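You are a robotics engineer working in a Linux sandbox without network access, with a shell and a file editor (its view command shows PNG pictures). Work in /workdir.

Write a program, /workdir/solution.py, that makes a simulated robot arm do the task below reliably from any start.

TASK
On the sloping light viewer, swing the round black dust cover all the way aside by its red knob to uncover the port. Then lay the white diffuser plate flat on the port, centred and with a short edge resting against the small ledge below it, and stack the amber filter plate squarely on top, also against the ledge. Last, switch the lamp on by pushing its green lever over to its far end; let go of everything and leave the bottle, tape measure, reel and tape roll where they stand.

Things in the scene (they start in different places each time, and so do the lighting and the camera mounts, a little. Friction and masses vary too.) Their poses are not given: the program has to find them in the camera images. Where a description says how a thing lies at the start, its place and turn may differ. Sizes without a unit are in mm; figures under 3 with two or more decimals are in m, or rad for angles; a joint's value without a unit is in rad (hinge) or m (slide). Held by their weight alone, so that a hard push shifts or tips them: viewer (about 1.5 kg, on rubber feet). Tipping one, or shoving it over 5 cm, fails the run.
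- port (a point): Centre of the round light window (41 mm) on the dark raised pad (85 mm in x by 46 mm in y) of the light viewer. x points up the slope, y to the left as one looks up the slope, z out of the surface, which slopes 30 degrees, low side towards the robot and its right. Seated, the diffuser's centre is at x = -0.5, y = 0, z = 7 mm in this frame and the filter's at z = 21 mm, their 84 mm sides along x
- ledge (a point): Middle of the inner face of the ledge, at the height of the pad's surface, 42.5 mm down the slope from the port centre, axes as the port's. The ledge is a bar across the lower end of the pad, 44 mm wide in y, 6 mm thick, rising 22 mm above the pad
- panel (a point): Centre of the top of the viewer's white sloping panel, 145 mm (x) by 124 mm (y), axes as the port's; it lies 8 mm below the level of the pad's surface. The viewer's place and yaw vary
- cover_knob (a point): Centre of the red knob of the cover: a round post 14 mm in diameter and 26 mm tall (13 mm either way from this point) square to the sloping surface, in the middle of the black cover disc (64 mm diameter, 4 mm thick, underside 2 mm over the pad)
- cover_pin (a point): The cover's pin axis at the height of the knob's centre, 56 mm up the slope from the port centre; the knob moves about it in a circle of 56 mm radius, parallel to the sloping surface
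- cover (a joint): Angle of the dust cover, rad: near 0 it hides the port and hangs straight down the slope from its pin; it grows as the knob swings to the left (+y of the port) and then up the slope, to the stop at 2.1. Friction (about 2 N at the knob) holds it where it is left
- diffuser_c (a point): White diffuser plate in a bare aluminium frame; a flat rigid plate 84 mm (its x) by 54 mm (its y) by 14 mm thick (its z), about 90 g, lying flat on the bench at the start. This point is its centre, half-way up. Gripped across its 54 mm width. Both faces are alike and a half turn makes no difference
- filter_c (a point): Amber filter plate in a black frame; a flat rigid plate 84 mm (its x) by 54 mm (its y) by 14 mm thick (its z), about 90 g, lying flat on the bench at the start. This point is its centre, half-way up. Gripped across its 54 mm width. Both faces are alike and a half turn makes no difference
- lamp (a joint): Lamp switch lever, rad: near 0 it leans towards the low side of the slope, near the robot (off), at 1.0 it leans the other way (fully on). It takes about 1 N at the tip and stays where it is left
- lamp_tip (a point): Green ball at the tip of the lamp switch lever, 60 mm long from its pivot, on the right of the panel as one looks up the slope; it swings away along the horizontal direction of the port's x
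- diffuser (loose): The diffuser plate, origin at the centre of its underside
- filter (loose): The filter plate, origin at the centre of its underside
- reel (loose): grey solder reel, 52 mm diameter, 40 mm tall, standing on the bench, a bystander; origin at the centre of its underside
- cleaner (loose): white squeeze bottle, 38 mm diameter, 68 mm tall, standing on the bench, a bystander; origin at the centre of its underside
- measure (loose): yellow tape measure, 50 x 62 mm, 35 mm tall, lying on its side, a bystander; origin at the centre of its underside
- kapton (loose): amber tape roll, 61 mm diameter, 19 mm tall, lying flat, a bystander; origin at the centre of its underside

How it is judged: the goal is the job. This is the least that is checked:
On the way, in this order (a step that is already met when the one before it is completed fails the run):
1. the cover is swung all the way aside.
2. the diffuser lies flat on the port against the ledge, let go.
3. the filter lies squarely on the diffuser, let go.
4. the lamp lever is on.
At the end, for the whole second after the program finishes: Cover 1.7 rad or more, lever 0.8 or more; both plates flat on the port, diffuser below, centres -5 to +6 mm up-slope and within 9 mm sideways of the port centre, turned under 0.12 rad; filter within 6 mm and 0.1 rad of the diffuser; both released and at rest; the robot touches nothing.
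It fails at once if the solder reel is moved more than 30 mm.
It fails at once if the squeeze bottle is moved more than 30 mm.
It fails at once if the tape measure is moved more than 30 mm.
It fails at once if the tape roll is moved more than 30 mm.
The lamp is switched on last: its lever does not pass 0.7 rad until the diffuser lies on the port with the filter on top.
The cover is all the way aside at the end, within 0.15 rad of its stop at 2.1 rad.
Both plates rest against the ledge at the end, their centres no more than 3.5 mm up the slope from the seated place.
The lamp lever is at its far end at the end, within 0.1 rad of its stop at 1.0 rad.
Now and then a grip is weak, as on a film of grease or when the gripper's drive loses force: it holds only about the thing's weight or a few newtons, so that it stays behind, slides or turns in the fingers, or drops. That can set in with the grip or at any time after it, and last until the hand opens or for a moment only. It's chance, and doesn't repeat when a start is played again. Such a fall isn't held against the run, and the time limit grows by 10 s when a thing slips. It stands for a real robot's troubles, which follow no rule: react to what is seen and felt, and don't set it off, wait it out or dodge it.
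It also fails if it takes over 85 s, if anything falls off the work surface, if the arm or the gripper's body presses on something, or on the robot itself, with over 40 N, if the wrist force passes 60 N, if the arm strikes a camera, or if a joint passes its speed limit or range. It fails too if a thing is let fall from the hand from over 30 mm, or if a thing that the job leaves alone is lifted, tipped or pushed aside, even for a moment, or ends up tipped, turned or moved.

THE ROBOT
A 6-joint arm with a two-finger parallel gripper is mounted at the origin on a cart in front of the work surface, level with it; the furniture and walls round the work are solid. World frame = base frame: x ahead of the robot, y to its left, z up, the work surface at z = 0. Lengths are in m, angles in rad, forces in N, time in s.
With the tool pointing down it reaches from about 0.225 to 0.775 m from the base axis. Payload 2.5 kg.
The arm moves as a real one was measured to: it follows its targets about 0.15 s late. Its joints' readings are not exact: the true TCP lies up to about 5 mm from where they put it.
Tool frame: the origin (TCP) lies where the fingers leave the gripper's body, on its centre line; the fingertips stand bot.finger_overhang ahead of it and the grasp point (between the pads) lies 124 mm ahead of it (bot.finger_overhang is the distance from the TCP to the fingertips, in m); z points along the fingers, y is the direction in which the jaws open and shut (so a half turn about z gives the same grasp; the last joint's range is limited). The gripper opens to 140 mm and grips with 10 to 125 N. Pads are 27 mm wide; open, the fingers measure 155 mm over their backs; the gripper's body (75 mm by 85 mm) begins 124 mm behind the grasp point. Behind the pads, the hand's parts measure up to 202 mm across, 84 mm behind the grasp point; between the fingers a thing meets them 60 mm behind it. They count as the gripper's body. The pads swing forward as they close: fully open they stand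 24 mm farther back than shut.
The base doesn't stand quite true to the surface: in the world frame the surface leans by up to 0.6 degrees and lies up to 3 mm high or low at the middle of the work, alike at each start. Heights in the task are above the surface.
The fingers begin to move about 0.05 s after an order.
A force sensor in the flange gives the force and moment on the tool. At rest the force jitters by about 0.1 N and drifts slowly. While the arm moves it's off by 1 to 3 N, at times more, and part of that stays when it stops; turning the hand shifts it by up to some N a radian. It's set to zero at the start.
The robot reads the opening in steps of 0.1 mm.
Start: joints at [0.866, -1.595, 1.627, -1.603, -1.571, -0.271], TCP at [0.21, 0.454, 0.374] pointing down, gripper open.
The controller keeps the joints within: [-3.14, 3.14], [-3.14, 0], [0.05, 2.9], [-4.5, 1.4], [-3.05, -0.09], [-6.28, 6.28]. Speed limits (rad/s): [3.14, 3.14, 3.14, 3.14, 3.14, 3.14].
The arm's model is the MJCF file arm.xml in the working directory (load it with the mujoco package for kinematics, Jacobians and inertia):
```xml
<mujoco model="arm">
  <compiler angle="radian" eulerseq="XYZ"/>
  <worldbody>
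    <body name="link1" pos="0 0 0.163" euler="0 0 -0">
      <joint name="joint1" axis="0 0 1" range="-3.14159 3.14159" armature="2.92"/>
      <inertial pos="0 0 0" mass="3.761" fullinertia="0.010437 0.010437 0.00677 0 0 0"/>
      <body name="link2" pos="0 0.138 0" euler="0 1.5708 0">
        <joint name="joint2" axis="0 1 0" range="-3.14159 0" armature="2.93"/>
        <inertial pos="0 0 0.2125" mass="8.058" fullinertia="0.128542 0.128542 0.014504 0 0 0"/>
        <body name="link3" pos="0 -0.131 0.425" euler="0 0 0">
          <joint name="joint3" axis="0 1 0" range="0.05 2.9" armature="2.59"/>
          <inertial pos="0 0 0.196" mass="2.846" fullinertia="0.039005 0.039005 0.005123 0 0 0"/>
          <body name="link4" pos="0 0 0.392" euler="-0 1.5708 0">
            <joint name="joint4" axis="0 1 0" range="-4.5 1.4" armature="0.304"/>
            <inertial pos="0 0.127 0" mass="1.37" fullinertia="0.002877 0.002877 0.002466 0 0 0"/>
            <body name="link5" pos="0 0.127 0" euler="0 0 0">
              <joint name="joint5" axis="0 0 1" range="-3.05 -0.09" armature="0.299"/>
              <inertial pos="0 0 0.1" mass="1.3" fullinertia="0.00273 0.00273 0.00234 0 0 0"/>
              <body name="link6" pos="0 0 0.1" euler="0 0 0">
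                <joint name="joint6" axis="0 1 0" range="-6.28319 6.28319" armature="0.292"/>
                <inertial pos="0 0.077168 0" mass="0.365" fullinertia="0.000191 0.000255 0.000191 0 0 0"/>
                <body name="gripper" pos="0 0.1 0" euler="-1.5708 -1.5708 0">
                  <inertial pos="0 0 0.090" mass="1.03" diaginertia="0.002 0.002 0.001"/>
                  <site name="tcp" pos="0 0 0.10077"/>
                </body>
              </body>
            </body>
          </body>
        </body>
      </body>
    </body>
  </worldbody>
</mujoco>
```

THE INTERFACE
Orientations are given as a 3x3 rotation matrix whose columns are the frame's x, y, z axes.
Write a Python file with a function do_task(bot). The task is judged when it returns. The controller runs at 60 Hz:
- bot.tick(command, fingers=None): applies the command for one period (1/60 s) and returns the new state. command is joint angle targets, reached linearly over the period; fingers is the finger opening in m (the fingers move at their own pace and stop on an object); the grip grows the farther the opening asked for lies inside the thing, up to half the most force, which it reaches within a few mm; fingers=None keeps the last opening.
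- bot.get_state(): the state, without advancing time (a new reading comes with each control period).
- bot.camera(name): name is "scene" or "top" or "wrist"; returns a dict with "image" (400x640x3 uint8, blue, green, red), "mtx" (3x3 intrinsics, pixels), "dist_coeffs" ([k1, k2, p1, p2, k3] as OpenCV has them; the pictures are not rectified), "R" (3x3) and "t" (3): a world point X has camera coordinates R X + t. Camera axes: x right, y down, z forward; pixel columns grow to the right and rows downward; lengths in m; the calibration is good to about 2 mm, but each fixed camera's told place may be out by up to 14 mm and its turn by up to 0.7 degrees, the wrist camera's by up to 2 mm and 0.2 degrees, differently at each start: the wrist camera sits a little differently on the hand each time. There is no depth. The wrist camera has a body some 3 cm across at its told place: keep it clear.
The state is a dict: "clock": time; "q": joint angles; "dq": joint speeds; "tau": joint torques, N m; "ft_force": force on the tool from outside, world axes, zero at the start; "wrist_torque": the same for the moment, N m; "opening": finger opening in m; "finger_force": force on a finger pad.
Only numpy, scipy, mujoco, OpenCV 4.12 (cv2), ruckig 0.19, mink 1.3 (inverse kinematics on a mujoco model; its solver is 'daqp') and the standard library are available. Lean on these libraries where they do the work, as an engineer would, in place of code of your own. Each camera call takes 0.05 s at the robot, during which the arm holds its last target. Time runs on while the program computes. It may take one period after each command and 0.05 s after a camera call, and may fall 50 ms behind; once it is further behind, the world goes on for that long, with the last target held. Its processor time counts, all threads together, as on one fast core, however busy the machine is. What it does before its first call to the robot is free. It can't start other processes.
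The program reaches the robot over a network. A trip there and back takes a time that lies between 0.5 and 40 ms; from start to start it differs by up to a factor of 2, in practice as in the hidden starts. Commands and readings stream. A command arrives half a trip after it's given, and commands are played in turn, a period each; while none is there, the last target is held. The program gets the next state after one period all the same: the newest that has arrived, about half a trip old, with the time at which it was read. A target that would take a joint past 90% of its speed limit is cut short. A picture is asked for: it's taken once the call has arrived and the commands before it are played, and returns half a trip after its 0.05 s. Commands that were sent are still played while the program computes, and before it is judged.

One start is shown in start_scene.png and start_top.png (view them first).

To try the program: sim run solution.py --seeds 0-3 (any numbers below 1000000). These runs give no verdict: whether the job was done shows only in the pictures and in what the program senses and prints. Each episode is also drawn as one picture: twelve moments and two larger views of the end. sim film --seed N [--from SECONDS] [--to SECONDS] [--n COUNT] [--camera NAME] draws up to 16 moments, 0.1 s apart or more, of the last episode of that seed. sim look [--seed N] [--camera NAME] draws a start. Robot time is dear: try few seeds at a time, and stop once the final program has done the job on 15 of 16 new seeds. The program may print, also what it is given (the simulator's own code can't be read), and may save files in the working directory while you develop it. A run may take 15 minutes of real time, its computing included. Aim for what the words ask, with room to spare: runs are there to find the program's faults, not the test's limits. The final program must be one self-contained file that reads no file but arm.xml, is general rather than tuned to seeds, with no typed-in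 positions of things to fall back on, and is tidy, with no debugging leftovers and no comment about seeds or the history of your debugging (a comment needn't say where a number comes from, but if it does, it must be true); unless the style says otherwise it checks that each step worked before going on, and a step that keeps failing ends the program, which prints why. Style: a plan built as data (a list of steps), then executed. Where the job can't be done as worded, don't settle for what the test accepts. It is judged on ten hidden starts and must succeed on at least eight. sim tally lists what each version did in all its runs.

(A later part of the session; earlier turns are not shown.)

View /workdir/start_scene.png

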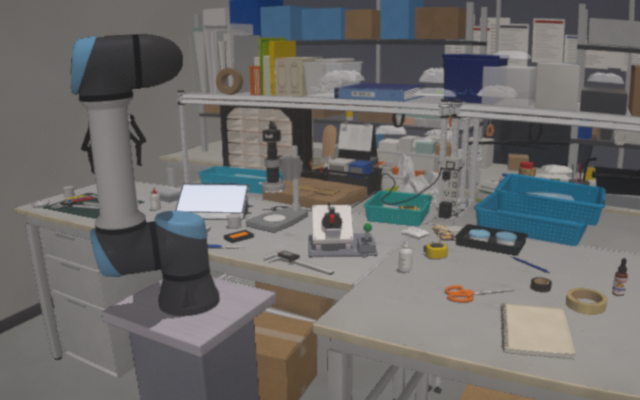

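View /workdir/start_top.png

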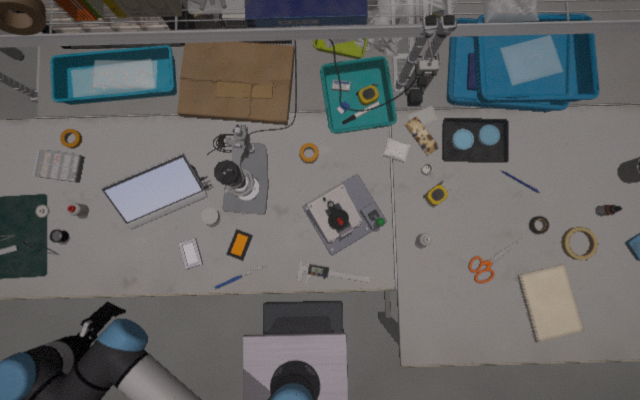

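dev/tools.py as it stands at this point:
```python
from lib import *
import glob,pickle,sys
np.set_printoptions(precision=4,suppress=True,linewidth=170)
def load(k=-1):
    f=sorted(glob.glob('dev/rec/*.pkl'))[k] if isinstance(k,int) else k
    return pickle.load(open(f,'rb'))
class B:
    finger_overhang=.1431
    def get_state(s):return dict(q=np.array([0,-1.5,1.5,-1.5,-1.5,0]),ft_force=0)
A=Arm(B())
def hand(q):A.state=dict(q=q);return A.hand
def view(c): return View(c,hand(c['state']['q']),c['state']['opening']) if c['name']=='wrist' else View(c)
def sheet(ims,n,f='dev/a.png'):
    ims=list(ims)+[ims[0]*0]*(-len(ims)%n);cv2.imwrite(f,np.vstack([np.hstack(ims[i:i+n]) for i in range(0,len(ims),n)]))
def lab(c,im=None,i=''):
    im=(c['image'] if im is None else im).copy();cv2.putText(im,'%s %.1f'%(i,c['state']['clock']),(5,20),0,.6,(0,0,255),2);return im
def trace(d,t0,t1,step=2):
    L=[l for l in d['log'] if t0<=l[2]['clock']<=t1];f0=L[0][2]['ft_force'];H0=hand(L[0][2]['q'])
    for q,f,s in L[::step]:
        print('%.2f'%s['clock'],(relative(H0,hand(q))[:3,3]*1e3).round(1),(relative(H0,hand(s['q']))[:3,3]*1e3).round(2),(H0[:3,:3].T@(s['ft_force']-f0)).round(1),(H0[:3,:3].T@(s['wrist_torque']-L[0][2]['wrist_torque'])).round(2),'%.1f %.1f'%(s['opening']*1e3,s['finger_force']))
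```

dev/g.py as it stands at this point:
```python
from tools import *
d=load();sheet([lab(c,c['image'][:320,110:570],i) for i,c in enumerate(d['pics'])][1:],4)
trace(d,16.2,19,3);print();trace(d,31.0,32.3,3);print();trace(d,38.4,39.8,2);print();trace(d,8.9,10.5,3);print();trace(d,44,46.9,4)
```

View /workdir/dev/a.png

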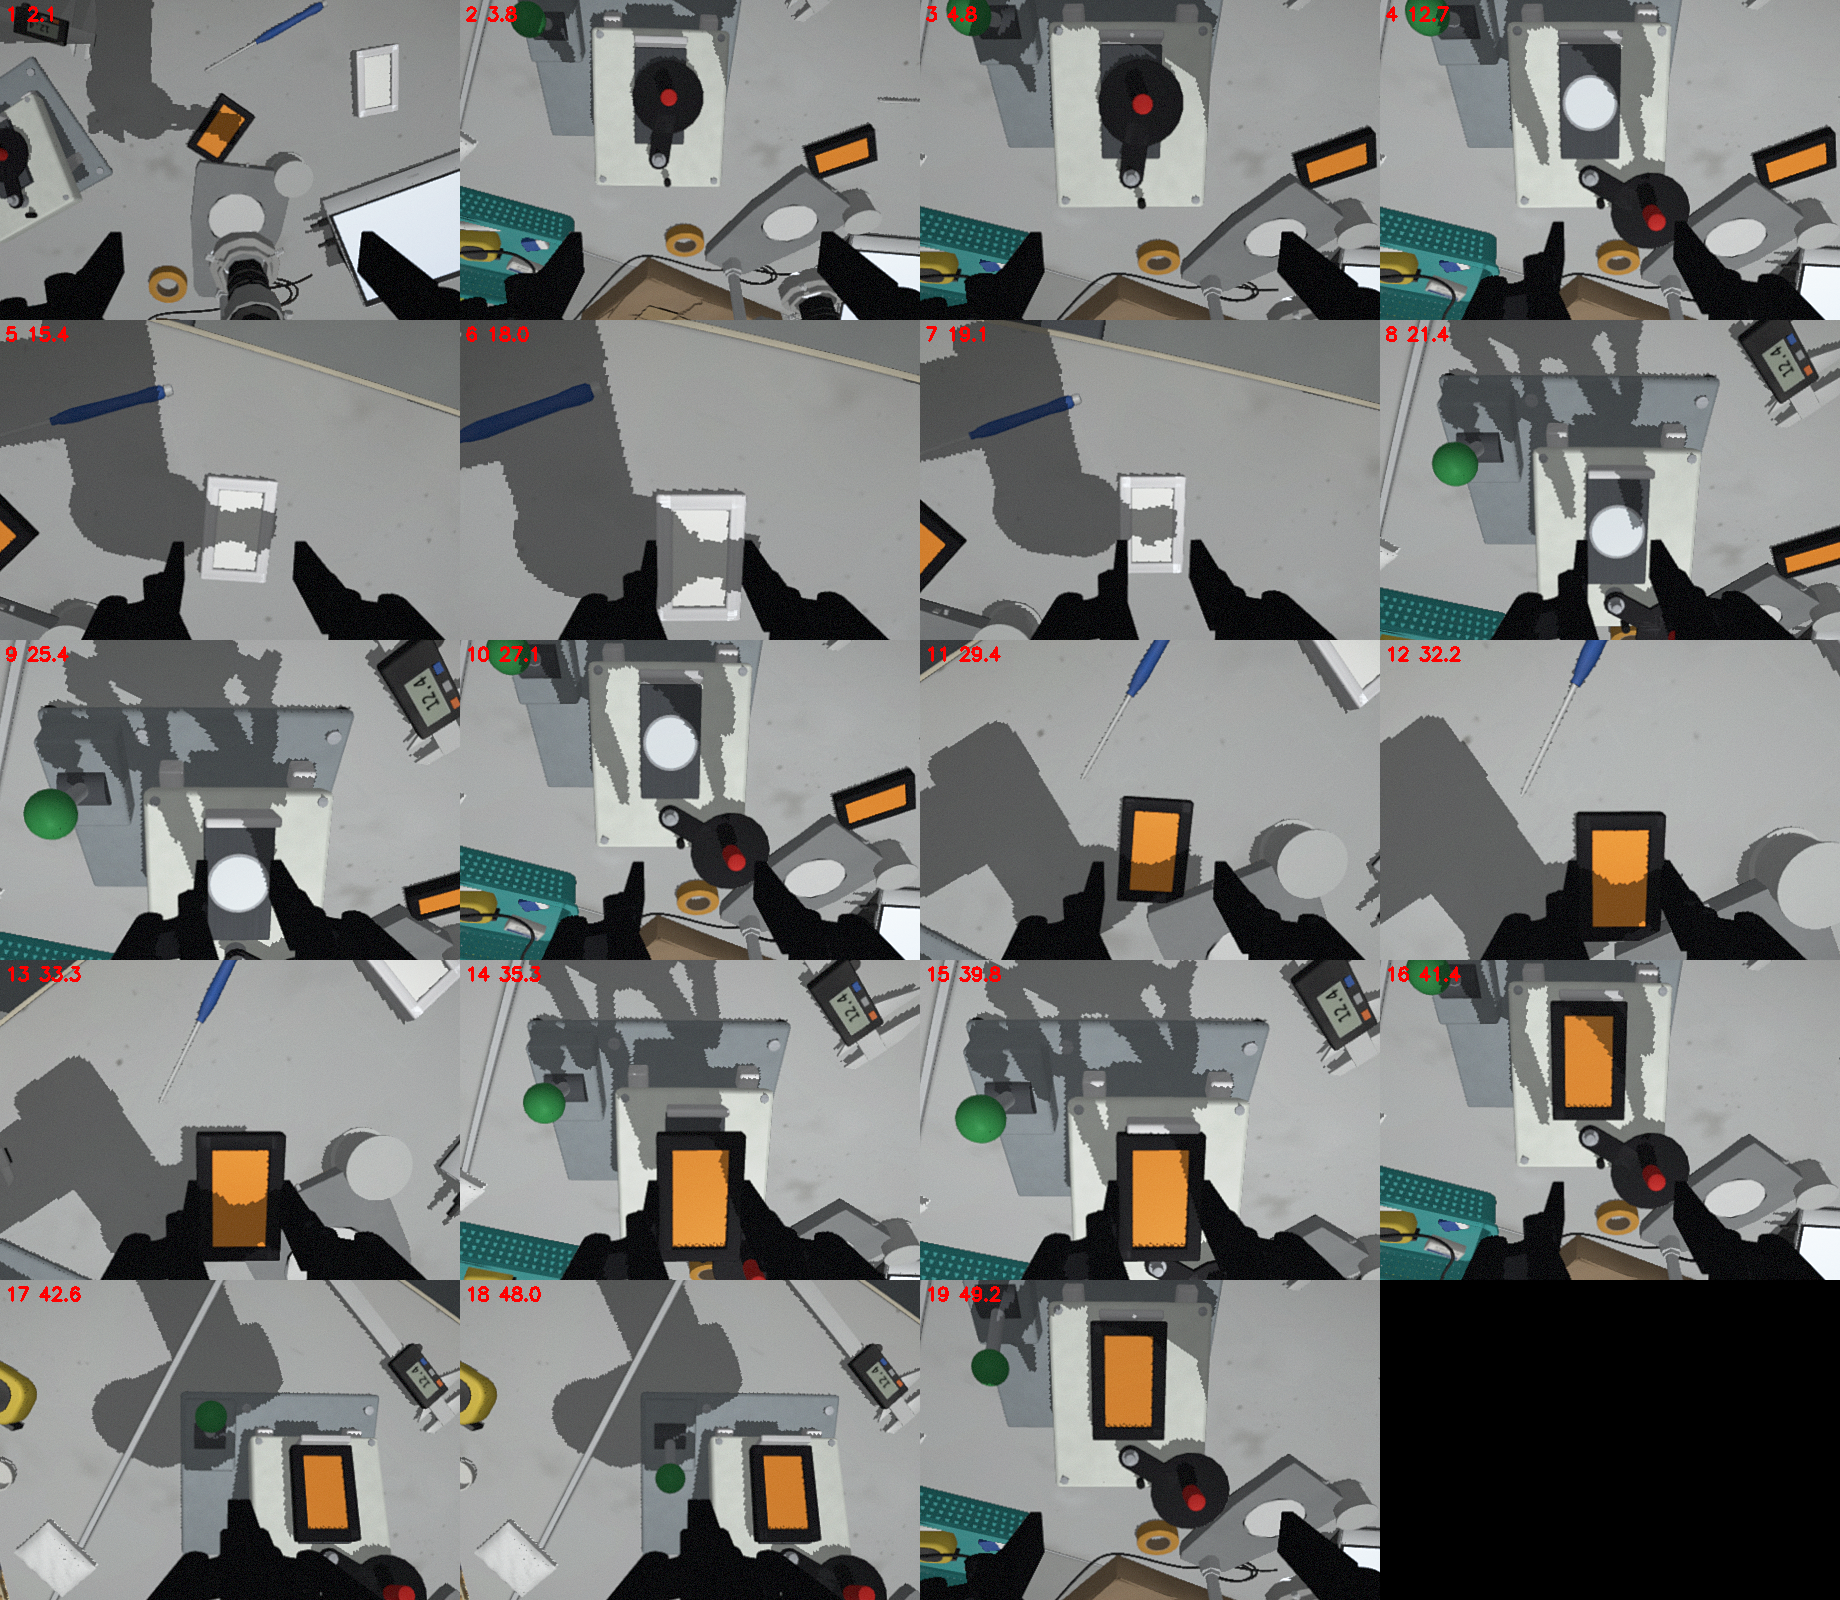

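```bash
cd /workdir; cat >> dev/tools.py <<'E'
def overlay(v,outline,T,reach=.0015,f=5,half=80):
    c=v.project(T[:3,3]).round().astype(int);im=cv2.getRectSubPix(v.image,(2*half+1,2*half+1),tuple(map(float,c)))
    im=cv2.resize((255*(im/255)**.6).astype('u1'),None,fx=f,fy=f,interpolation=cv2.INTER_CUBIC)
    P,px,n,cl=find_edges(v,outline,T,reach);m=v.project(apply(T,P))
    g=lambda u:tuple(((u-c+half+.5)*f).astype(int))
    for a,b,k in zip(m,px,cl):
        cv2.circle(im,g(a),1,(0,0,255),-1)
        if k:cv2.circle(im,g(b),1,(0,255,0),-1)
    return im
E
cat > dev/g.py <<'E'
from tools import *
d=load();P=d['pics'];ims=[]
for i,pl in((6,DIFFUSER),(12,FILTER),(13,FILTER),(14,FILTER)):
    v=view(P[i]);T,s=fit_outline([v],pl.outline,v.hand,[0,0,.0135,0,0,0],[.01,.003,0,.005,0,0],(.005,.003,.0015,.0015));print(coords(relative(v.hand,T)),s)
    ims.append(overlay(v,pl.outline(v,T),T))
sheet(ims,2)
port=frame(0.4988,-0.148,0.0793,0.5132,-0.5226,-0.0018)
for ids in((3,17,4),(18,19)):
  for pair in [(a,b) for a in ids for b in ids if a<b]:
    vs=[view(P[i]) for i in pair];px=[]
    for v in vs:
        b=v.blobs(GREEN,frame(z=.09),.016,.04);px.append(b[0])
    print(pair,apply(np.linalg.inv(level(port)),triangulate(vs,px)))
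for i in(17,18,19):
    v=view(P[i]);n,l,s,c=cv2.connectedComponentsWithStats(v.colour_mask(GREEN).astype('u1'));k=1+s[1:,4].argmax();X_=v.on_plane(c[k],frame(z=.091));print(s[k],2*np.sqrt(s[k,4]/np.pi)*(v.R@X_+v.t)[2]/363.2,apply(np.linalg.inv(level(port)),X_))
E
python dev/g.py
```

View /workdir/dev/a.png

```text
[-0.002   0.0007  0.0135 -0.0001  0.      0.    ] 0.6407766990291263
[-0.0013 -0.0002  0.0135 -0.0029  0.      0.    ] 0.5728155339805825
[-0.0014  0.0003  0.0135  0.0002  0.      0.    ] 0.4368932038834951
[-0.0014  0.0016  0.0135  0.0014  0.     -0.    ] 0.5686274509803921
(3, 17) [-0.0689 -0.0991  0.0117]
(3, 4) [-0.0774 -0.0874  0.0391]
(4, 17) [-0.069  -0.0992  0.0118]
(18, 19) [-0.0173 -0.1002  0.0076]
[305 121  32  31 787] 0.02545316935679443 [-0.069  -0.0992  0.0115]
[306 184  29  29 656] 0.024261625232743098 [-0.0179 -0.1     0.0115]
[ 162   69   37   37 1029] 0.02523372072290006 [-0.0197 -0.0987  0.0115]
```

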